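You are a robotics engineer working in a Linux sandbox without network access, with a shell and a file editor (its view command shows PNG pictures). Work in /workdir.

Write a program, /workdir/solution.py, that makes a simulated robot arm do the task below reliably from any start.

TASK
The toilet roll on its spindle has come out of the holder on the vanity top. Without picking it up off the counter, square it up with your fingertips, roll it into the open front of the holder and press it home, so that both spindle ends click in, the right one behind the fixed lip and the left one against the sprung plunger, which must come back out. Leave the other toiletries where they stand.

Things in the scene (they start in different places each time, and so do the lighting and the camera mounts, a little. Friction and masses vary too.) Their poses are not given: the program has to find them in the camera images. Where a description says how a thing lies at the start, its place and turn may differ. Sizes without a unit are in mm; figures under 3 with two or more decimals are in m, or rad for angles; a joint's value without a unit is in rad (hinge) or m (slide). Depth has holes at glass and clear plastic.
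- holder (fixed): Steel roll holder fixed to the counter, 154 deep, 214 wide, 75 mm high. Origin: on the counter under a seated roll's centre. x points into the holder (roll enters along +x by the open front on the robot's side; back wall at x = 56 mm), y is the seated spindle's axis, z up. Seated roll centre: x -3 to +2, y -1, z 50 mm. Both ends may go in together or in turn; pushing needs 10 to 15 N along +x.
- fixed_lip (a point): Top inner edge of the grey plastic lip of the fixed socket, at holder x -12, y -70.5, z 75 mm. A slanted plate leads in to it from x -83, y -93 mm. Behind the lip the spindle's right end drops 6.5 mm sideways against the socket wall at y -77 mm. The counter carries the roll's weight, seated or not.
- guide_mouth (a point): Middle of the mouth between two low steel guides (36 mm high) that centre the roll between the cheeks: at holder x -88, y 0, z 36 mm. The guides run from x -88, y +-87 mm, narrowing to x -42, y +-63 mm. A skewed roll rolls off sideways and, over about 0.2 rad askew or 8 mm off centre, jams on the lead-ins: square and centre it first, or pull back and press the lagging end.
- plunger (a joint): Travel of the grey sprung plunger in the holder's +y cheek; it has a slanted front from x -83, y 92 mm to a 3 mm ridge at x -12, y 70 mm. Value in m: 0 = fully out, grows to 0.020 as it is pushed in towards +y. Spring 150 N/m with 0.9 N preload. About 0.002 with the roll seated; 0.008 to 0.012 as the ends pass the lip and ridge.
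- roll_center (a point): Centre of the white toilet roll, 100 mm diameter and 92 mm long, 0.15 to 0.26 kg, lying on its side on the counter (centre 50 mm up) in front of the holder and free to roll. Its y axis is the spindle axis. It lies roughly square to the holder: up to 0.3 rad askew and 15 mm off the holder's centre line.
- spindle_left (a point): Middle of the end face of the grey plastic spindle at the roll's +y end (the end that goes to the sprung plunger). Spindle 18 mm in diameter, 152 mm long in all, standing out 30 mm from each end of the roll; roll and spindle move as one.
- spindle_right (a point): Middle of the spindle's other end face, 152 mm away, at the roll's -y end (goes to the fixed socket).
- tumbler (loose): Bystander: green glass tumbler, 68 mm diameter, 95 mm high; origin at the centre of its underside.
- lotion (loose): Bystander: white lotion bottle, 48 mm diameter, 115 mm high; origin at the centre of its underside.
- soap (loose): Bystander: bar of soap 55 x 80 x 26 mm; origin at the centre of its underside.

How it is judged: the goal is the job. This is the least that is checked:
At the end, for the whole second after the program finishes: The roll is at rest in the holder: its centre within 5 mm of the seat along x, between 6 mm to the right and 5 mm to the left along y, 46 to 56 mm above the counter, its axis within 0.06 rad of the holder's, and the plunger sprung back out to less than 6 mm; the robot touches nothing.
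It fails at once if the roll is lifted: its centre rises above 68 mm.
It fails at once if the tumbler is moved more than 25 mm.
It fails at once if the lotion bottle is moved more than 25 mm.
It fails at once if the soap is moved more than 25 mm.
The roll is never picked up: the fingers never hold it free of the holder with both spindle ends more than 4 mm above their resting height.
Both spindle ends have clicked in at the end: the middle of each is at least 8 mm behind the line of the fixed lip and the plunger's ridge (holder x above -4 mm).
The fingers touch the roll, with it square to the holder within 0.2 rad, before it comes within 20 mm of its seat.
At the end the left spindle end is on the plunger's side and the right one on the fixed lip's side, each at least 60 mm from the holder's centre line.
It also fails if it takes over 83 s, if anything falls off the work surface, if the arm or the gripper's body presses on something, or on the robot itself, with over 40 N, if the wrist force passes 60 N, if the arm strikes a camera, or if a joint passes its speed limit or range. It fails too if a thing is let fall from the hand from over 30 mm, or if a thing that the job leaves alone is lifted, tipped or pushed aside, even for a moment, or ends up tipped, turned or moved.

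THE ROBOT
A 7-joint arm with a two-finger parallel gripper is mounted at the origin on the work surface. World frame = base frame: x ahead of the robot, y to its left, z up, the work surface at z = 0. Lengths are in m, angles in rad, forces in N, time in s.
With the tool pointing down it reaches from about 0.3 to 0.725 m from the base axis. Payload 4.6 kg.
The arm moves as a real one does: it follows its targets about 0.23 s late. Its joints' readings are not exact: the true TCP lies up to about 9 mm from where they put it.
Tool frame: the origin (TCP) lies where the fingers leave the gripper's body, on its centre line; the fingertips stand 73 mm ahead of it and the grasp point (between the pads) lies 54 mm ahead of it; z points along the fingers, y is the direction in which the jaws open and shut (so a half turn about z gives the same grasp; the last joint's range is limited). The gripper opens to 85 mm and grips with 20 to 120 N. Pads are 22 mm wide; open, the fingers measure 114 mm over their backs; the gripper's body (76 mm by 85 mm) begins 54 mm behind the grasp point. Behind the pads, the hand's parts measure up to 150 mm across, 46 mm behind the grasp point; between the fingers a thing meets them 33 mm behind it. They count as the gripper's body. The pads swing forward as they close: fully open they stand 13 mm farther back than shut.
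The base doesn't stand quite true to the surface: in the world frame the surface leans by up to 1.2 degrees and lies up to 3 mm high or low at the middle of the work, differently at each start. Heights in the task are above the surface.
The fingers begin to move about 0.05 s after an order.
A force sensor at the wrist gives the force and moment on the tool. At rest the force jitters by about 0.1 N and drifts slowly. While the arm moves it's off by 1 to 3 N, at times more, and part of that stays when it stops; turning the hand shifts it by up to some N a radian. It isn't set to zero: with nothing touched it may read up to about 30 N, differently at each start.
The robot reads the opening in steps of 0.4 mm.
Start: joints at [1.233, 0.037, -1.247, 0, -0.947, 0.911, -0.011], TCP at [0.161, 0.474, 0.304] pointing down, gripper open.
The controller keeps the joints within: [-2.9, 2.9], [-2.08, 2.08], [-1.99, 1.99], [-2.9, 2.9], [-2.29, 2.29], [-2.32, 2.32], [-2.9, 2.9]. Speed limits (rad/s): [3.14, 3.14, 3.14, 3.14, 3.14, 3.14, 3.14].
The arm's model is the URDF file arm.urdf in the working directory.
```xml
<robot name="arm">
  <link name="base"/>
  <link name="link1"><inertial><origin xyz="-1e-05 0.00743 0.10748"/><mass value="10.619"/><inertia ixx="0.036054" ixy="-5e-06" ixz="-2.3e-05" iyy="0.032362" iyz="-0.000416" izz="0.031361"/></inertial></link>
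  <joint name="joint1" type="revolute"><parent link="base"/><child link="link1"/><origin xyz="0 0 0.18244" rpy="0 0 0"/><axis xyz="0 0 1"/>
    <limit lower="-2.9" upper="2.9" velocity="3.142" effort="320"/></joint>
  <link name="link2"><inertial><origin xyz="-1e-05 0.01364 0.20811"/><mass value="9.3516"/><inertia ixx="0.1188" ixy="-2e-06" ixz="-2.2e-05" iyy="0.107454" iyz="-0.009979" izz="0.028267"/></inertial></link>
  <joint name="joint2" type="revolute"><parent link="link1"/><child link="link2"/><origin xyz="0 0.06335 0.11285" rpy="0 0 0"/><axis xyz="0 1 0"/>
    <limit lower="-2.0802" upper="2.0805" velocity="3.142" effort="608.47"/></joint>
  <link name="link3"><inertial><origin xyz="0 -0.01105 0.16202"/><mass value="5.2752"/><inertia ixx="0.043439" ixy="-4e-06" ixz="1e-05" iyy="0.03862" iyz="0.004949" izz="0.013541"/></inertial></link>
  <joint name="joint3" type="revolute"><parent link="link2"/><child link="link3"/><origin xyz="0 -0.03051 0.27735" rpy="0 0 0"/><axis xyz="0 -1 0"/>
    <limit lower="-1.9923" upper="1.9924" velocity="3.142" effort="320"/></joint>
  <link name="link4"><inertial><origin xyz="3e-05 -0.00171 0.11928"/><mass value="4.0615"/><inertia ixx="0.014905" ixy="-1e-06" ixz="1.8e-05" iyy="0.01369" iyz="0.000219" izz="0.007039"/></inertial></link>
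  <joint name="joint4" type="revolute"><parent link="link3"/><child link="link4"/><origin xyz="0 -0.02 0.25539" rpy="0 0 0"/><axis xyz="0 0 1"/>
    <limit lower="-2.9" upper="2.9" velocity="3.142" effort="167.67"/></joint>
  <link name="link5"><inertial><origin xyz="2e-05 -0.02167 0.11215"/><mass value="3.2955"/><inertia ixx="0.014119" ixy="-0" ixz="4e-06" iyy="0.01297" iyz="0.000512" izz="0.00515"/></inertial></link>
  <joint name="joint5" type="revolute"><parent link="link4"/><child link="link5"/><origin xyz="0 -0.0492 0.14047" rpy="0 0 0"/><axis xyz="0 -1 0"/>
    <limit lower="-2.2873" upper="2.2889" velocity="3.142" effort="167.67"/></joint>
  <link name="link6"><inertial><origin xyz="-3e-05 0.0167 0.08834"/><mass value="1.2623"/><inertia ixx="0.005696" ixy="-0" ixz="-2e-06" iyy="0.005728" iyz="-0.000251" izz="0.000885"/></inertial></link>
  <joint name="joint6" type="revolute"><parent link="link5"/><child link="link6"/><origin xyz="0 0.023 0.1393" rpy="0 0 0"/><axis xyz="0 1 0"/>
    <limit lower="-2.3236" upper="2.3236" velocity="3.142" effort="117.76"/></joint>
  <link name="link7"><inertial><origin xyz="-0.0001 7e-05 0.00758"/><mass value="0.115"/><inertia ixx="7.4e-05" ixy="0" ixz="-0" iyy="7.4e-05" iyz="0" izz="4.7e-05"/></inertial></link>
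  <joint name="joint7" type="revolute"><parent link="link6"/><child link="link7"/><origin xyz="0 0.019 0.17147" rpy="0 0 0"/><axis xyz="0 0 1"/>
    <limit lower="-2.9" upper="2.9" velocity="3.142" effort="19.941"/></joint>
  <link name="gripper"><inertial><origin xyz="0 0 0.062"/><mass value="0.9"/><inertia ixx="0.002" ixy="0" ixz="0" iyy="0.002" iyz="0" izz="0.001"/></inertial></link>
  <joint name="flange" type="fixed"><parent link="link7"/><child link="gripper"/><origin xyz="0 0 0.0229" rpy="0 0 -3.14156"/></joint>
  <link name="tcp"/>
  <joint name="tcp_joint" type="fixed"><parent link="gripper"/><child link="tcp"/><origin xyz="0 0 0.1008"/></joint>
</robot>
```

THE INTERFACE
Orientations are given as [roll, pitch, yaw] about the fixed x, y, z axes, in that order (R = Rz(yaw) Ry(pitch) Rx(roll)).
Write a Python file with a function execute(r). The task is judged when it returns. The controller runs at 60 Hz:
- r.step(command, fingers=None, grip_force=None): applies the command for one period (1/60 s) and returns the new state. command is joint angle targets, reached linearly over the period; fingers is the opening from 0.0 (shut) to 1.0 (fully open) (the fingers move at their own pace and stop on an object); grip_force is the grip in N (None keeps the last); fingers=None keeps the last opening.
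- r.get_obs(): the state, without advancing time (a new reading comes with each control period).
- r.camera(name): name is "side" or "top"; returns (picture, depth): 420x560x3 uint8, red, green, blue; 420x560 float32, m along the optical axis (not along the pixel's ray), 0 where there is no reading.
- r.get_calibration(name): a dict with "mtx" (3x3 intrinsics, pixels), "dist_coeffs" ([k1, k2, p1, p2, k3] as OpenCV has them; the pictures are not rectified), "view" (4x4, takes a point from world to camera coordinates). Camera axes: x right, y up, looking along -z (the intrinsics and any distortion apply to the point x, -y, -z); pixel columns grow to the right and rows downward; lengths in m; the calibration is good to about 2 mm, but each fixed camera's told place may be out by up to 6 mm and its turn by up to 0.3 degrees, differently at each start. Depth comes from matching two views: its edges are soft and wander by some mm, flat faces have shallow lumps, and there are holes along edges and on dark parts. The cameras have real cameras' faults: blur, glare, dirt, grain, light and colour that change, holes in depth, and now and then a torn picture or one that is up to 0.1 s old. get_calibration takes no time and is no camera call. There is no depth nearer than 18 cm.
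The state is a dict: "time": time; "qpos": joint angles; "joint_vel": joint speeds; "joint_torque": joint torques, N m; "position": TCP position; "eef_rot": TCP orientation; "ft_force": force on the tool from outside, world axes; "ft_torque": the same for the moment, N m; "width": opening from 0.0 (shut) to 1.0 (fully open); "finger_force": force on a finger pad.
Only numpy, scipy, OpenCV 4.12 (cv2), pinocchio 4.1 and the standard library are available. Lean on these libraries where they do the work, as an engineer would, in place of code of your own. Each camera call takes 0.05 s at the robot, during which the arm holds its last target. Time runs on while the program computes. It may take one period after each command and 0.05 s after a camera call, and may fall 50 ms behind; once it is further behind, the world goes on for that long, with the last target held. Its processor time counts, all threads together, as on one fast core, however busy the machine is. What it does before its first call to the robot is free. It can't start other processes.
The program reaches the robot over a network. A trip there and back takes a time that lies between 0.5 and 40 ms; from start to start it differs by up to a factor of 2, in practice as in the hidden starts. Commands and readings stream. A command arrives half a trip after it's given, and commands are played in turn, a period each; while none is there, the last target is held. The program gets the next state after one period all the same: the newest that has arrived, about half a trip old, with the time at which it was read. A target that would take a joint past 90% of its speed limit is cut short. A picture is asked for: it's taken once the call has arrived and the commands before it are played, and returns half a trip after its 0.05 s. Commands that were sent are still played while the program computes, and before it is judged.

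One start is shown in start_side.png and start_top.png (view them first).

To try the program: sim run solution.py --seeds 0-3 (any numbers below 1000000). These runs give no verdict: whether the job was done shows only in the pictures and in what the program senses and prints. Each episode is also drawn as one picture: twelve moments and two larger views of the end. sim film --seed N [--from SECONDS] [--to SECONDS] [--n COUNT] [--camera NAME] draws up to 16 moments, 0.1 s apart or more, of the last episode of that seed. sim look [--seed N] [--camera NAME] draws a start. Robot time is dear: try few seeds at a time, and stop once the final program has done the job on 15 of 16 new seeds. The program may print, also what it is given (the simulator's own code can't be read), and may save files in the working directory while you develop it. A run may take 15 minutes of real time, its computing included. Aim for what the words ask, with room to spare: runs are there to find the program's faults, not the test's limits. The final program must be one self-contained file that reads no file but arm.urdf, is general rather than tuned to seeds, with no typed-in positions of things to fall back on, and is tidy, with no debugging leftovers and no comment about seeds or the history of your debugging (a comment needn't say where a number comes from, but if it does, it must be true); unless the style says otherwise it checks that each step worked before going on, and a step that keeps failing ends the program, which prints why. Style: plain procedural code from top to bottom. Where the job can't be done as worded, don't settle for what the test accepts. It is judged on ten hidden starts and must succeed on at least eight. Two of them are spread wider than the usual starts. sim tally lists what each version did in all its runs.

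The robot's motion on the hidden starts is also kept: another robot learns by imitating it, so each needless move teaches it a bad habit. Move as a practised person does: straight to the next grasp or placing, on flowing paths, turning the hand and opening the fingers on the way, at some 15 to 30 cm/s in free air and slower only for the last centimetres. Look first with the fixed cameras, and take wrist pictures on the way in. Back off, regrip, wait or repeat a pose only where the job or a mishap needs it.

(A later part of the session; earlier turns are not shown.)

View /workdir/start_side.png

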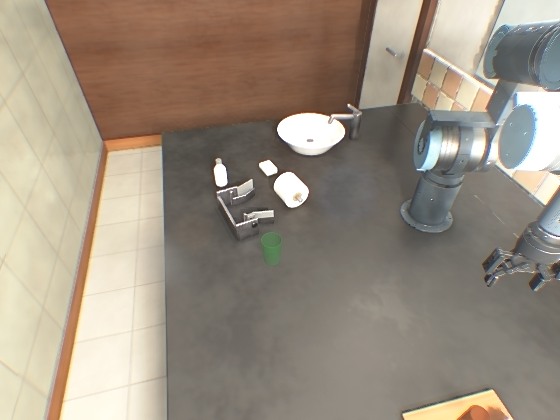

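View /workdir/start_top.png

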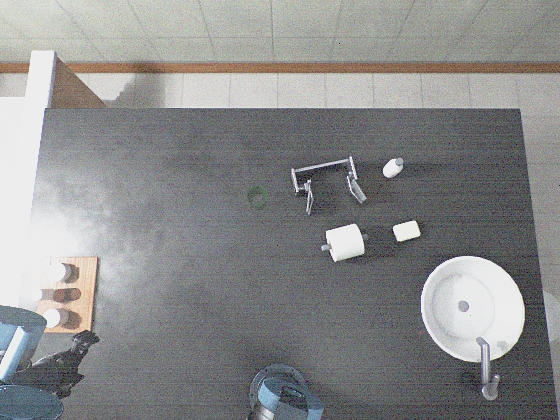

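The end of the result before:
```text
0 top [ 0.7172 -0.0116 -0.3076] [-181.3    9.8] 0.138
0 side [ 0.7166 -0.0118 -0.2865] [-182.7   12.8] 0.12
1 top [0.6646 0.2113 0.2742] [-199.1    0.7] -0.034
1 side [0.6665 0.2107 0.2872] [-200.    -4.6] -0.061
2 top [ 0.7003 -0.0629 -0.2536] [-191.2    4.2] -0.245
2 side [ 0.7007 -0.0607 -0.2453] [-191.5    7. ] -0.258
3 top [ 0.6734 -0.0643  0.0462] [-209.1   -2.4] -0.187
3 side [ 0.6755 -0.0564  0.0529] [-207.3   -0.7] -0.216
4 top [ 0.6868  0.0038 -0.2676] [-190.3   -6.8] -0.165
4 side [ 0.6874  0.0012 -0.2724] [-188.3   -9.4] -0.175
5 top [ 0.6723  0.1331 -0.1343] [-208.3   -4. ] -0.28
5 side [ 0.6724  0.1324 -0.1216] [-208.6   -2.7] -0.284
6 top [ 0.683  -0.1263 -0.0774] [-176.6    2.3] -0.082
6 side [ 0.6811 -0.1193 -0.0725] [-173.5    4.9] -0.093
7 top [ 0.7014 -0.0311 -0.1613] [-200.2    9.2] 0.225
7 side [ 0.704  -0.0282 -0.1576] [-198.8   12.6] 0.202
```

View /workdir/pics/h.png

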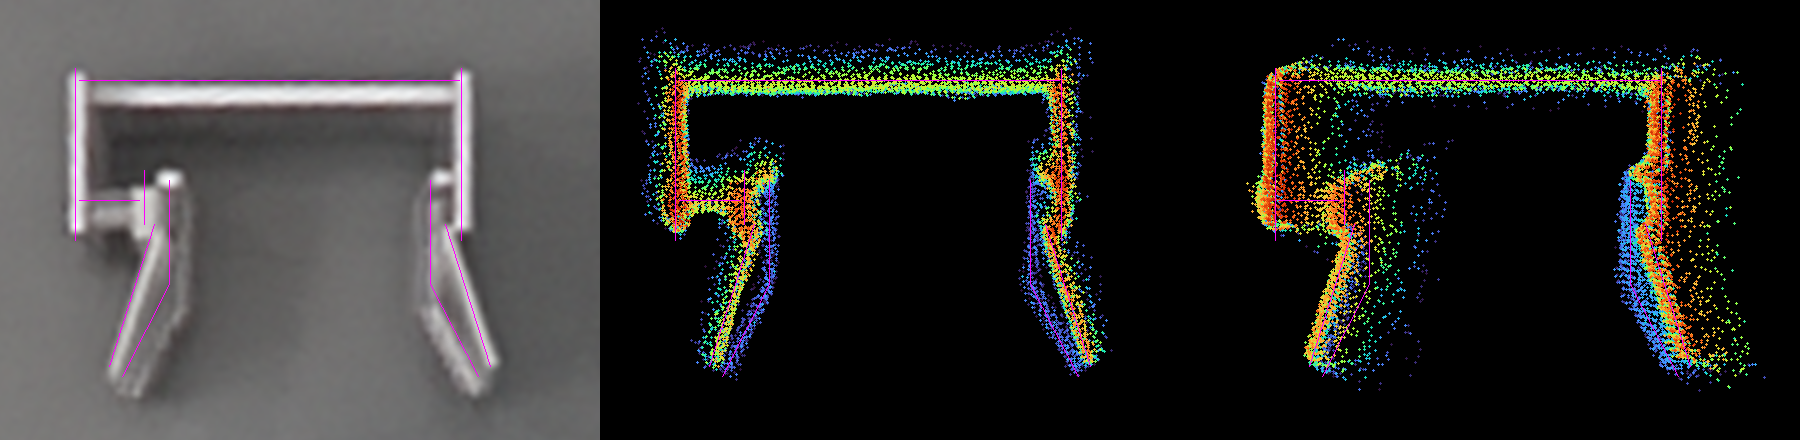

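```bash
cd /workdir; ls . data; cat > base.py <<'E'
import cv2
import numpy as np
import pinocchio as pin
from scipy import ndimage
from scipy.interpolate import CubicSpline, BPoly
from scipy.optimize import least_squares
from scipy.spatial.transform import Rotation

DT = 1 / 60
ROLL_R, ROLL_HALF = 0.050, 0.046
SPINDLE_R, SPINDLE_HALF = 0.009, 0.076
WALLS = 1e-3 * np.array([
    (61, -80, 61, 110, 5, 60), (62, -81, -12, -81, 4, 75), (62, 112, -12, 112, 4, 75),
    (-12, -73.5, -82, -96, 3, 75), (-12, 73, -82, 95, 3, 75), (-12, 78, 5, 78, 5, 75),
    (0, 80, 0, 110, 8, 58), (13, 62, 13, 69, 3, 75), (13, -66, 13, -77, 3, 75),
    (-88, 89, -42, 65, 2, 36), (-88, -89, -42, -65, 2, 36), (-42, 65, 10, 65, 2, 36), (-42, -65, 10, -65, 2, 36)])
MODEL = pin.buildModelFromUrdf("arm.urdf")
DATA = MODEL.createData()
TCP = MODEL.getFrameId("tcp")

def to_frame(P, pose):
    c, s = np.cos(pose[2]), np.sin(pose[2])
    d = P[:, :2] - pose[:2]
    return np.c_[d @ [c, s], d @ [-s, c], P[:, 2]]
def relative(pose, frame):
    return to_frame(pose[None], frame)[0] - [0, 0, frame[2]]
def compose(frame, pose):
    c, s = np.cos(frame[2]), np.sin(frame[2])
    return frame + np.array([c * pose[0] - s * pose[1], s * pose[0] + c * pose[1], pose[2]])
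def corner(a, b):
    return np.hypot(np.maximum(a, 0), np.maximum(b, 0)) + np.minimum(np.maximum(a, b), 0)
def holder_distance(pose, P):
    L = to_frame(P, pose)
    bx, by = (WALLS[:, 2:4] - WALLS[:, :2]).T
    dx, dy = L[:, :1] - WALLS[:, 0], L[:, 1:2] - WALLS[:, 1]
    t = np.clip((dx * bx + dy * by) / (bx * bx + by * by), 0, 1)
    return corner(np.hypot(dx - t * bx, dy - t * by) - WALLS[:, 4], L[:, 2:] - WALLS[:, 5]).min(1)
def roll_distance(pose, P):
    L = to_frame(P, pose)
    rad, ax = np.hypot(L[:, 0], L[:, 2] - ROLL_R), np.abs(L[:, 1])
    return np.minimum(corner(rad - ROLL_R, ax - ROLL_HALF), corner(rad - SPINDLE_R, ax - SPINDLE_HALF))
def fit(distance, pose, P, reach):
    P = P[distance(pose, P) < reach]
    pose = least_squares(distance, pose, args=(P,), loss="cauchy", f_scale=0.0025, x_scale=[1, 1, 15], xtol=1e-4, ftol=1e-4, max_nfev=20).x
    return pose, int((np.abs(distance(pose, P)) < 0.005).sum())
def open_camera(r, name):
    cal = r.get_calibration(name)
    v, u = np.mgrid[:420, :560]
    n = cv2.undistortPoints(np.stack([u, v], -1).reshape(-1, 1, 2).astype(np.float32), cal["mtx"], cal["dist_coeffs"]).reshape(420, 560, 2)
    T = np.linalg.inv(cal["view"]).astype(np.float32)
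    rays = np.stack([n[..., 0], -n[..., 1], -np.ones_like(n[..., 0])], -1) @ T[:3, :3].T
    return dict(name=name, origin=T[:3, 3], rays=rays, plane=np.zeros(3))
def scan(r, cam, n):
    D = np.array([r.camera(cam["name"])[1] for _ in range(n)])
    cnt = (D > 0).sum(0)
    d = np.where(cnt > 0, D.sum(0) / np.maximum(cnt, 1), np.nan).astype(np.float32)
    P = cam["origin"] + cam["rays"] * d[..., None]
    k = cam["plane"]
    P[..., 2] -= P[..., 0] * k[0] + P[..., 1] * k[1] + k[2]
    return P
def level(cam, P):
    Q = P[::3, ::3]
    Q = Q[(Q[..., 0] > .25) & (Q[..., 0] < .85) & (abs(Q[..., 1]) < .4) & (abs(Q[..., 2]) < .03)]
    for t in (.012, .006, .004, .004):
        A = np.c_[Q[:, :2], np.ones(len(Q))]
        k = np.linalg.lstsq(A, Q[:, 2], rcond=None)[0]
        Q = Q[abs(Q[:, 2] - A @ k) < t]
    cam["plane"] = k
    P[..., 2] -= P[..., 0] * k[0] + P[..., 1] * k[1] + k[2]
def raised(P):
    return (P[..., 2] > .02) & (P[..., 2] < .11) & (P[..., 0] > .25) & (P[..., 0] < .95) & (abs(P[..., 1]) < .45)
def survey(r):
    top, side = open_camera(r, "top"), open_camera(r, "side")
    P = scan(r, top, 3); level(top, P)
    S = scan(r, side, 3); level(side, S)
    lab, n = ndimage.label(raised(P))
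    for i in range(1, n + 1):
        Q = P[lab == i]
        if len(Q) > 500:
            if np.median(Q[:, 2]) > .075: pr = np.r_[Q[:, :2].mean(0), 0].astype(float)
            else: ph = np.r_[Q[:, :2].mean(0), 0].astype(float)
    pr[2] = ph[2] = np.arctan2(*(ph - pr)[1::-1])
    for cam, X in ((top, P), (side, S)):
        X = X[raised(X)]
        ph, _ = fit(holder_distance, ph, X, .03); pr, _ = fit(roll_distance, pr, X, .02)
        cam["holder"], cam["roll"] = ph, pr
    return top, side
def ik(q, pos, R, rest, iters=2):
    for _ in range(iters):
        J = pin.computeFrameJacobian(MODEL, DATA, q, TCP, pin.LOCAL_WORLD_ALIGNED)
        M = pin.updateFramePlacement(MODEL, DATA, TCP)
        e = np.r_[pos - M.translation, pin.log3(R @ M.rotation.T), 0.0]
        e[6] = rest - q[3]
        q = q + np.linalg.solve(np.vstack([J, np.eye(7)[3]]), e)
    return q
def hand_rot(yaw, tilt):
    return pin.rpy.rpyToMatrix(np.pi, -tilt, yaw)
E
cat > k.py <<'E'
from base import *
q0=np.array([1.233, 0.037, -1.247, 0, -0.947, 0.911, -0.011])
J=pin.computeFrameJacobian(MODEL, DATA, q0, TCP, pin.LOCAL_WORLD_ALIGNED)
print(np.linalg.svd(J)[2][-1].round(2), np.linalg.svd(J)[1])
pin.framesForwardKinematics(MODEL,DATA,q0)
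for i in range(1,8): print(DATA.oMi[i].translation.round(3))
E
python k.py
```

```text
.:
arm.urdf
data
grab.py
lib0.py
pics
start_side.png
start_top.png
v1.py
v2.py
v3.py

data:
s0.pkl
s1.pkl
s2.pkl
s3.pkl
s4.pkl
s5.pkl
s6.pkl
s7.pkl
[ 0.    0.23  0.4  -0.   -0.7  -0.54  0.  ] [2.12807667 1.54251947 0.96060071 0.4935895  0.32365976 0.18306698]
[0.    0.    0.182]
[-0.06   0.021  0.295]
[-0.028  0.021  0.572]
[0.072 0.245 0.645]
[0.164 0.356 0.684]
[0.178 0.467 0.599]
[0.16  0.474 0.428]
```

```bash
cd /workdir; python - <<'E'
s=open('base.py').read()
i=s.index('def ik');j=s.index('def hand_rot')
s=s[:i]+'''def ik(q, pos, R, rest, iters=2):
    for _ in range(iters):
        J = pin.computeFrameJacobian(MODEL, DATA, q, TCP, pin.LOCAL_WORLD_ALIGNED)
        M = pin.updateFramePlacement(MODEL, DATA, TCP)
        e = np.r_[pos - M.translation, pin.log3(R @ M.rotation.T)]
        q = q + J.T @ np.linalg.solve(J @ J.T + 1e-6 * np.eye(6), e)
    return q
'''+s[j:]
open('base.py','w').write(s)
E
cat > e1.txt <<'E'
def execute(r):
    import pickle
    np.set_printoptions(suppress=True,precision=3,linewidth=200)
    o=r.get_obs(); st=dict(q=o['qpos'].copy())
    top,side=survey(r)
    H,Rl=top['holder'],top['roll']; k=(top['plane']+side['plane'])/2
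    print(r.get_obs()['time'],H,relative(Rl,H))
    def go(p,f):
        R=hand_rot(p[3],0); st['q']=ik(st['q'],p[:3]+[0,0,k@[p[0],p[1],1]]-R[:,2]*.068,R,0); return r.step(st['q'],fingers=f)
    a=compose(np.r_[Rl[:2],H[2]],[-.095,0,0])
    p0=np.r_[o['position']-[0,0,.068],o['eef_rot'][2]];p0[2]-=k@[p0[0],p0[1],1]
    p1=np.r_[a[:2],.2,a[2]];p2=np.r_[a[:2],ZT,a[2]]
    for t in np.linspace(0,1,210):
        s=t*t*(3-2*t); go((1-s)**3*p0+(3*s*(1-s)**2+3*s*s*(1-s))*p1+s**3*p2,.65)
    for i in range(30): o=go(p2,.65)
    f0=o['ft_force'];m0=o['ft_torque'];roll=side['roll'];log=[]
    d=np.r_[np.cos(H[2]),np.sin(H[2]),0,0]
    for i in range(260):
        o=go(p2+d*min(i,200)*.04/60,.65)
        if i%15==0:
            if i%60==0: log.append((o,r.camera('top'),r.camera('side')))
            P=scan(r,side,1);roll,n=fit(roll_distance,roll,P[raised(P)],.012)
            print(round(o['time'],2),relative(np.r_[o['position'][:2],H[2]],H)[:2]*1e3,relative(roll,side['holder'])*[1e3,1e3,1],n,o['ft_force']-f0,o['ft_torque']-m0,round(o['finger_force'],2))
    pickle.dump((log,top,side),open('data/e1_%d.pkl'%(H[0]*1e3),'wb'))
E
(cat base.py; echo "ZT=.035"; cat e1.txt) > e1.py; sim run e1.py --seeds 2,7; ls pics
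```

```text
seed 2: ran (11.51 s, 0.05 s of it while the program computed)
  peaks (forces smoothed over 0.04 s; joint_speed as a share of its limit): {'wrist_N': 1.62, 'joint_speed': 0.29}
  printed:
    0.375 [ 0.7   -0.063 -0.252] [-0.191  0.005 -0.247]
    4.39 [-285.945    4.673] [-192.359    5.513   -0.259] 872 [-0.002 -0.191 -0.01 ] [ 0.001 -0.005 -0.005] 0.0
    4.8 [-283.384    4.557] [-192.169    5.812   -0.267] 865 [ 0.202  0.299 -0.461] [ 0.01  -0.001 -0.002] 0.0
    5.1 [-274.054    4.616] [-191.255    5.069   -0.234] 874 [ 0.333 -0.381 -1.097] [ 0.014 -0.008 -0.007] 0.0
    5.41 [-264.096    4.624] [-185.923    3.502   -0.271] 865 [-1.407  0.921  0.195] [ 0.011  0.095 -0.039] 0.27
    5.71 [-254.101    4.626] [-175.705    1.85    -0.227] 864 [ 0.428 -0.218 -0.048] [ 0.001  0.003 -0.01 ] 0.0
    6.12 [-243.51     4.635] [-164.      -1.186   -0.248] 863 [-0.149  0.146 -0.245] [ 0.009 -0.001 -0.008] 0.0
    6.42 [-234.114    4.621] [-159.343   -2.236   -0.259] 861 [-0.623 -0.081 -0.138] [ 0.014  0.089 -0.027] 0.25
    6.73 [-224.029    4.643] [-146.827   -6.351   -0.251] 851 [ 0.443  0.191 -0.825] [ 0.006  0.003 -0.004] 0.0
    7.03 [-214.136    4.624] [-134.51    -8.827   -0.258] 844 [-1.075  0.496  0.321] [ 0.009  0.122 -0.042] 0.35
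    7.44 [-203.543    4.635] [-125.747  -10.631   -0.24 ] 836 [-0.334 -0.244 -0.224] [ 0.002 -0.003 -0.011] 0.0
    7.75 [-194.145    4.595] [-118.632  -12.118   -0.256] 814 [-1.487  0.061 -0.119] [-0.012  0.195 -0.044] 0.5
    8.05 [-184.135    4.631] [-109.532   -9.51    -0.206] 832 [-1.235  0.316  0.91 ] [-0.023  0.192 -0.044] 0.49
    8.36 [-174.064    4.628] [-97.331  -6.66   -0.185] 808 [-1.749  0.055  0.42 ] [-0.024  0.188 -0.049] 0.49
    8.77 [-163.551    4.644] [-91.837  -6.681  -0.167] 778 [-1.413 -0.216  0.004] [-0.027  0.191 -0.053] 0.49
    9.07 [-154.893    4.615] [-83.992  -4.161  -0.104] 784 [-1.425 -0.148  0.644] [-0.042  0.165 -0.047] 0.48
    9.38 [-152.872    4.624] [-80.773  -4.156  -0.104] 788 [-1.314 -0.218  0.496] [-0.04   0.179 -0.05 ] 0.49
    9.68 [-152.674    4.623] [-80.227  -4.328  -0.1  ] 813 [-1.525  0.103  0.666] [-0.038  0.184 -0.045] 0.5
    10.09 [-152.658    4.625] [-80.156  -4.122  -0.126] 805 [-1.423 -0.285  0.799] [-0.038  0.196 -0.047] 0.53
seed 7: ran (11.48 s, 0.06 s of it while the program computed)
  peaks (forces smoothed over 0.04 s; joint_speed as a share of its limit): {'wrist_N': 1.12, 'joint_speed': 0.28}
  printed:
    0.375 [ 0.701 -0.031 -0.159] [-0.201  0.009  0.201]
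    4.39 [-295.724    9.376] [-198.381   12.86     0.218] 952 [-0.203  0.117 -0.055] [-0.003  0.01   0.006] 0.0
    4.8 [-293.161    9.286] [-197.749   12.764    0.182] 933 [-0.69   0.296  0.485] [-0.002  0.013 -0.005] 0.0
    5.1 [-283.842    9.322] [-198.739   13.345    0.179] 960 [-0.278  0.748  0.239] [ 0.001  0.007 -0.004] 0.0
    5.41 [-273.836    9.345] [-198.273   12.78     0.205] 932 [ 0.075  0.099 -0.304] [ 0.002  0.008 -0.   ] 0.0
    5.71 [-263.909    9.348] [-186.319   13.44     0.172] 896 [-0.549  0.101  0.109] [0.036 0.101 0.021] 0.29
    6.12 [-253.322    9.349] [-178.146   16.061    0.18 ] 934 [-0.244 -0.406 -0.24 ] [-0.005  0.01  -0.   ] 0.0
    6.42 [-243.931    9.329] [-172.403   16.848    0.179] 879 [-0.887  0.217  0.62 ] [0.037 0.107 0.019] 0.28
    6.72 [-233.824    9.331] [-162.823   19.09     0.18 ] 912 [-0.293  0.115 -0.357] [0.001 0.007 0.003] 0.0
    7.03 [-223.912    9.345] [-150.568   20.718    0.157] 907 [-0.639  0.371  0.455] [0.013 0.062 0.008] 0.15
    7.43 [-213.332    9.341] [-141.928   22.102    0.175] 949 [-0.298  0.059  0.122] [0.007 0.005 0.007] 0.0
    7.73 [-203.926    9.337] [-134.709   23.758    0.158] 973 [-0.035  0.475  0.016] [0.03  0.076 0.014] 0.18
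    8.04 [-193.833    9.341] [-127.293   24.593    0.178] 956 [ 0.054  0.092 -0.065] [ 0.002  0.013 -0.005] 0.0
    8.34 [-183.902    9.354] [-112.094   25.862    0.165] 842 [-0.406  0.056 -0.057] [0.039 0.106 0.018] 0.32
    8.75 [-173.354    9.352] [-105.505   24.448    0.135] 920 [-0.861  0.272  0.432] [0.075 0.136 0.029] 0.37
    9.05 [-164.743    9.349] [-99.428  20.758   0.061] 924 [-0.46   0.921  0.317] [0.092 0.116 0.04 ] 0.36
    9.36 [-162.655    9.34 ] [-96.805  20.058   0.062] 913 [-1.01   0.594  0.233] [0.084 0.127 0.025] 0.36
    9.66 [-162.454    9.352] [-96.315  19.094   0.032] 904 [-0.982  0.729  0.509] [0.088 0.133 0.038] 0.37
    10.07 [-162.434    9.339] [-96.786  20.207   0.052] 911 [-1.086  0.611  0.576] [0.091 0.145 0.037] 0.4
seed 2 drawn, picture: /workdir/pics/film_10_2.png
seed 7 drawn, picture: /workdir/pics/film_10_7.png
2 run
all_side.png
all_top.png
d_side.png
d_top.png
film_10_2.png
film_10_7.png
h.png
```

View /workdir/pics/film_10_7.png

```bash
cd /workdir; ls data; python - <<'E'
import pickle,cv2,numpy as np,glob
log,top,side=pickle.load(open(sorted(glob.glob('data/e1_*'))[-1],'rb'))
a=[cv2.resize(l[1][0][130:290,200:360,::-1],None,fx=3,fy=3,interpolation=2) for l in log[:4]]
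b=[cv2.resize(l[2][0][110:270,210:370,::-1],None,fx=3,fy=3,interpolation=2) for l in log[:4]]
c=[]
for l in log[:4]:
    D=l[2][1];P=side['origin']+side['rays']*D[...,None];im=cv2.applyColorMap(np.clip(P[...,2]/.2*255,0,255).astype(np.uint8),cv2.COLORMAP_TURBO);im[D==0]=0
    c.append(cv2.resize(im[110:270,210:370],None,fx=3,fy=3,interpolation=0))
cv2.imwrite('pics/e1.png',np.vstack([np.hstack(a),np.hstack(b),np.hstack(c)]))
E
```

View /workdir/pics/e1.png

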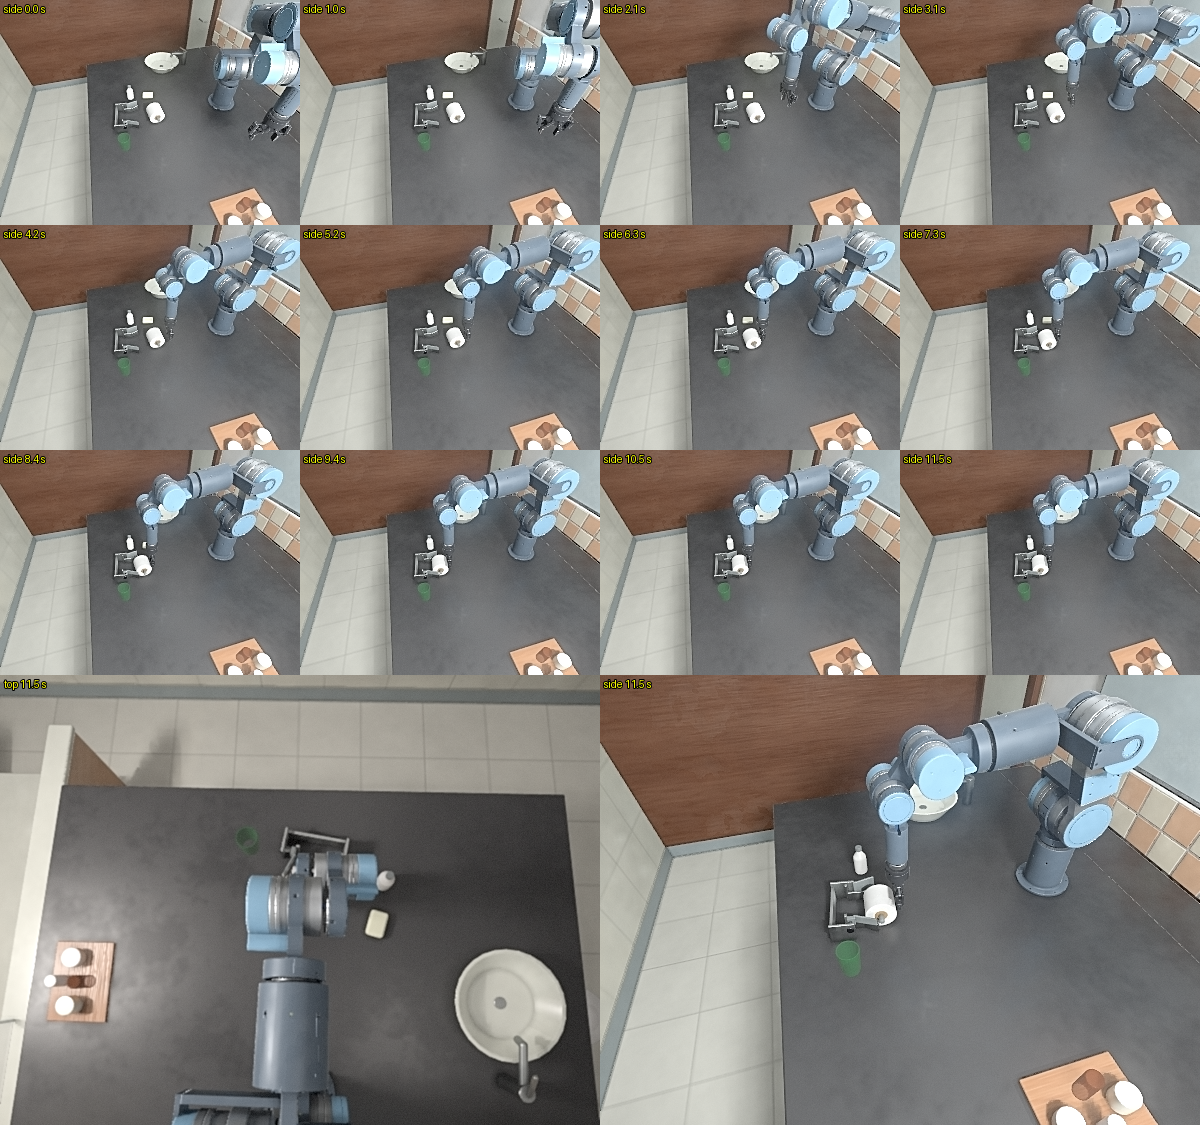

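```text
e1_700.pkl
e1_701.pkl
s0.pkl
s1.pkl
s2.pkl
s3.pkl
s4.pkl
s5.pkl
s6.pkl
s7.pkl
```

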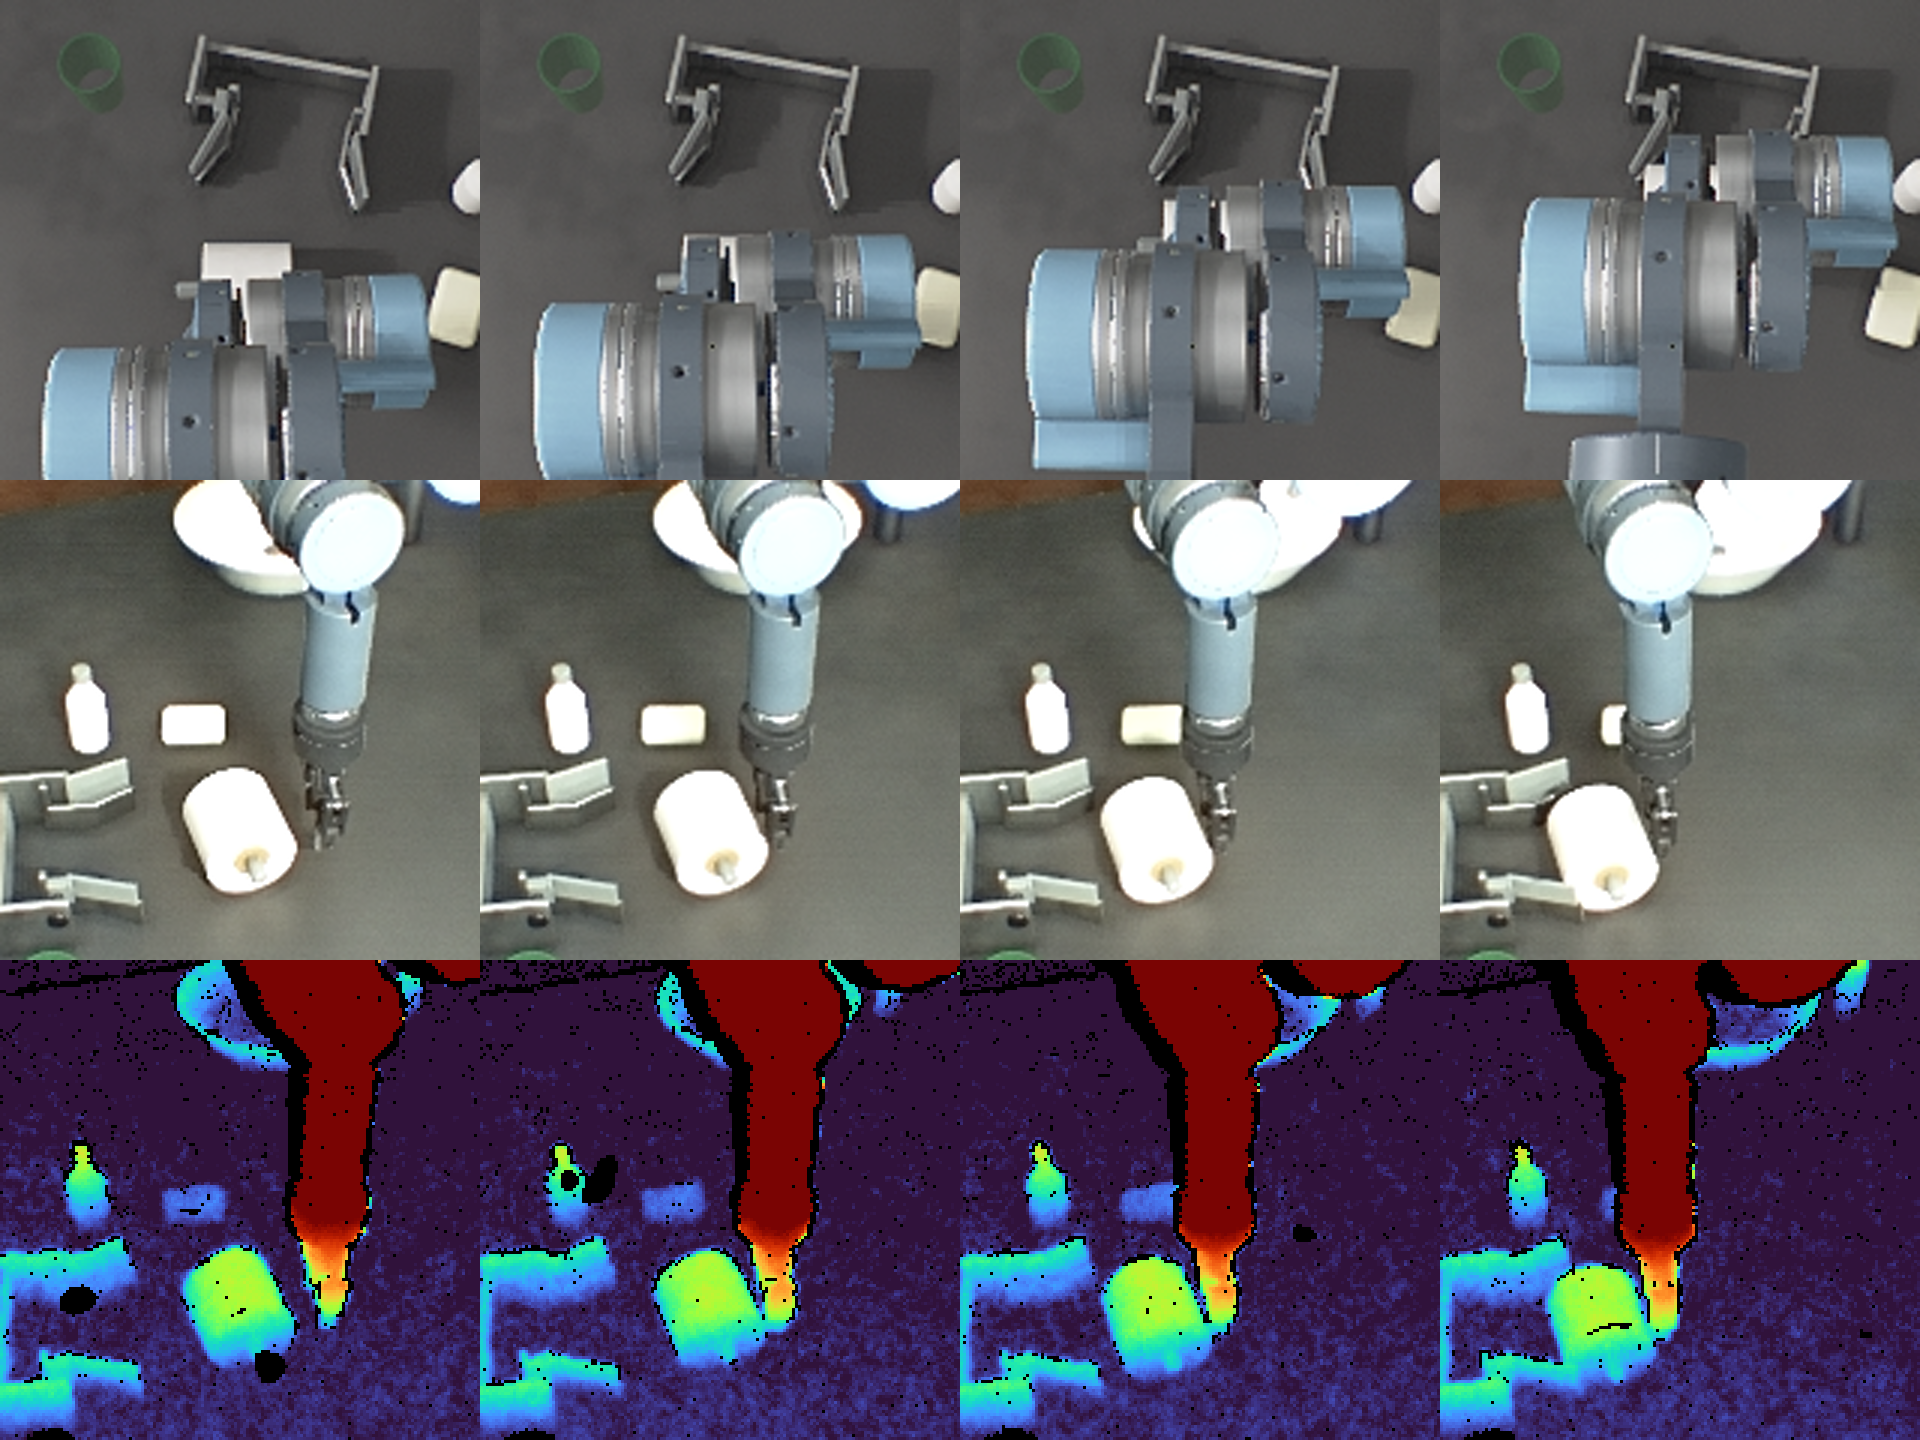

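```bash
cd /workdir; (cat base.py; echo "ZT=.074"; sed -e 's/range(260)/range(200)/; s/min(i,200)/min(i,150)/; /log.append/d; /pickle.dump/d' -e 's/        if i%15==0:/        if np.linalg.norm(o["ft_force"]-f0)>15: print("jam",o["ft_force"]-f0);return\n        if i%15==0:/' e1.txt) > e2.py; sim run e2.py --seeds 2,5,7
```

```text
seed 2: ran (9.77 s, 0.06 s of it while the program computed)
  peaks (forces smoothed over 0.04 s; joint_speed as a share of its limit): {'wrist_N': 4.24, 'joint_speed': 0.29}
  printed:
    0.3833 [ 0.7   -0.063 -0.252] [-0.191  0.005 -0.255]
    4.4 [-286.234    4.798] [-190.933    4.388   -0.255] 850 [-0.084  0.134 -0.29 ] [-0.004 -0.006  0.001] 0.0
    4.7 [-283.61     4.724] [-191.058    5.9     -0.246] 860 [-0.36 -0.25  0.3 ] [0.006 0.006 0.008] 0.0
    5.01 [-274.278    4.765] [-190.871    4.451   -0.277] 887 [-0.312 -0.211 -1.141] [ 0.002 -0.002 -0.002] 0.0
    5.31 [-264.379    4.782] [-191.801    4.62    -0.27 ] 881 [-0.611  0.635 -1.182] [ 0.004 -0.003 -0.001] 0.0
    5.61 [-254.561    4.72 ] [-188.738    6.016   -0.252] 836 [-2.375  0.148  2.285] [-0.136  0.312 -0.063] 1.34
    5.92 [-244.375    4.765] [-179.935    9.558   -0.205] 847 [-2.522 -0.613  2.519] [-0.157  0.321 -0.06 ] 1.44
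    6.22 [-234.399    4.762] [-172.658   12.717   -0.12 ] 844 [-2.103 -0.452  2.607] [-0.186  0.347 -0.061] 1.61
    6.53 [-224.346    4.774] [-166.08    16.447   -0.044] 853 [-2.241 -0.914  2.641] [-0.202  0.364 -0.071] 1.78
    6.83 [-214.372    4.813] [-155.292   16.341   -0.021] 837 [-1.297  0.539  2.954] [-0.025  0.273 -0.005] 1.54
    7.13 [-204.337    4.795] [-145.141   15.436   -0.02 ] 855 [-1.501  0.455  2.732] [-0.024  0.274 -0.009] 1.55
    7.43 [-194.392    4.782] [-137.075   15.659    0.002] 832 [-1.989  0.152  2.821] [-0.025  0.276 -0.018] 1.55
    7.74 [-187.203    4.768] [-126.849   16.338    0.004] 833 [-2.037  0.355  2.403] [-0.023  0.271 -0.011] 1.59
    8.04 [-186.372    4.767] [-126.336   14.818    0.006] 804 [-1.888  0.498  2.523] [-0.022  0.274 -0.007] 1.55
    8.35 [-186.276    4.775] [-126.746   15.095   -0.013] 843 [-1.907  0.489  2.753] [-0.027  0.271 -0.003] 1.59
seed 5: ran (9.73 s, 0.05 s of it while the program computed)
  peaks (forces smoothed over 0.04 s; joint_speed as a share of its limit): {'wrist_N': 3.73, 'joint_speed': 0.18}
  printed:
    0.3667 [ 0.672  0.133 -0.134] [-0.208 -0.004 -0.266]
    4.38 [-303.264   -4.058] [-207.453   -2.968   -0.294] 853 [-0.196 -0.076  0.229] [-0.002  0.003  0.003] 0.0
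    4.68 [-300.613   -4.179] [-208.34    -2.999   -0.317] 730 [-0.083  0.192 -0.265] [-0.002 -0.009 -0.011] 0.0
    4.98 [-291.354   -4.095] [-208.344   -2.556   -0.268] 994 [-0.712  0.299 -0.096] [0.002 0.    0.004] 0.0
    5.29 [-281.359   -4.078] [-208.411   -2.491   -0.28 ] 1070 [-0.37   0.213 -0.503] [0.009 0.003 0.001] 0.0
    5.59 [-271.579   -4.162] [-207.385   -2.512   -0.283] 1012 [-1.196 -0.283  1.927] [-0.191  0.273 -0.057] 1.28
    5.89 [-261.478   -4.098] [-198.306    0.316   -0.255] 957 [-1.93  -0.457  2.72 ] [-0.169  0.267 -0.064] 1.3
    6.2 [-251.387   -4.09 ] [-193.313    3.025   -0.16 ] 890 [-2.297 -0.727  2.54 ] [-0.189  0.288 -0.053] 1.41
    6.5 [-241.441   -4.08 ] [-185.124    6.609   -0.069] 1022 [-1.119 -0.55   2.662] [-0.188  0.283 -0.075] 1.55
    6.8 [-231.403   -4.027] [-175.577    7.636   -0.021] 1007 [-1.845 -0.066  2.439] [-0.065  0.238 -0.002] 1.42
    7.11 [-221.375   -4.067] [-166.458    7.503   -0.037] 1035 [-2.143  0.178  2.446] [-0.058  0.238 -0.006] 1.43
    7.41 [-211.427   -4.061] [-155.63     7.361   -0.022] 1087 [-1.725 -0.379  2.866] [-0.059  0.242 -0.004] 1.44
    7.71 [-204.292   -4.091] [-148.656    6.954   -0.013] 968 [-1.694  0.031  2.545] [-0.058  0.242  0.003] 1.47
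    8.01 [-203.403   -4.093] [-147.667    7.504   -0.027] 904 [-1.704  0.429  2.671] [-0.066  0.252 -0.004] 1.45
    8.32 [-203.323   -4.081] [-147.066    7.42    -0.011] 1126 [-1.595  0.283  2.566] [-0.05   0.267 -0.005] 1.48
seed 7: ran (9.74 s, 0.05 s of it while the program computed)
  peaks (forces smoothed over 0.04 s; joint_speed as a share of its limit): {'wrist_N': 3.37, 'joint_speed': 0.28}
  printed:
    0.3667 [ 0.702 -0.031 -0.16 ] [-0.2   0.01  0.19]
    4.38 [-295.355    9.609] [-198.237   12.602    0.21 ] 718 [-0.241  0.02  -0.107] [-0.004 -0.001 -0.007] 0.0
    4.68 [-292.703    9.536] [-198.425   13.112    0.19 ] 957 [ 0.071  0.221 -0.305] [ 0.006  0.001 -0.004] 0.0
    4.99 [-283.385    9.57 ] [-198.548   12.781    0.207] 880 [-0.367  0.326  0.566] [ 0.     0.005 -0.004] 0.0
    5.29 [-273.498    9.583] [-198.309   12.22     0.2  ] 928 [-0.91  -0.364 -0.423] [-0.011  0.003 -0.002] 0.0
    5.59 [-263.514    9.581] [-198.869   13.145    0.175] 952 [-0.233  0.408 -1.158] [-0.001  0.004 -0.001] 0.0
    5.9 [-253.482    9.608] [-193.969   12.084    0.155] 935 [-1.551  0.864  2.273] [0.202 0.163 0.048] 1.15
    6.2 [-243.514    9.588] [-187.105    7.66     0.091] 881 [-1.396  1.299  2.555] [0.231 0.179 0.041] 1.31
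    6.5 [-233.525    9.583] [-180.696    4.758    0.01 ] 879 [-1.978  0.685  3.901] [0.205 0.248 0.016] 1.77
    6.81 [-223.462    9.558] [-171.585    4.749   -0.036] 904 [-1.874 -0.213  3.094] [ 0.075  0.212 -0.011] 1.5
    7.11 [-213.505    9.581] [-161.491    3.56     0.003] 863 [-1.535  0.278  2.713] [ 0.077  0.199 -0.012] 1.42
    7.41 [-203.52     9.584] [-152.416    3.893   -0.036] 892 [-2.012  0.197  2.835] [ 0.086  0.207 -0.01 ] 1.41
    7.72 [-196.318    9.557] [-145.255    4.194    0.002] 827 [-1.326  0.38   2.735] [ 0.084  0.195 -0.008] 1.46
    8.02 [-195.48     9.578] [-144.125    4.586   -0.03 ] 845 [-1.615  0.471  2.906] [ 0.076  0.191 -0.003] 1.36
    8.32 [-195.397    9.576] [-145.044    4.029   -0.034] 878 [-1.786  0.323  2.611] [ 0.083  0.188 -0.008] 1.37
seed 2 drawn, picture: /workdir/pics/film_13_2.png
seed 5 drawn, picture: /workdir/pics/film_13_5.png
seed 7 drawn, picture: /workdir/pics/film_13_7.png
3 run
```

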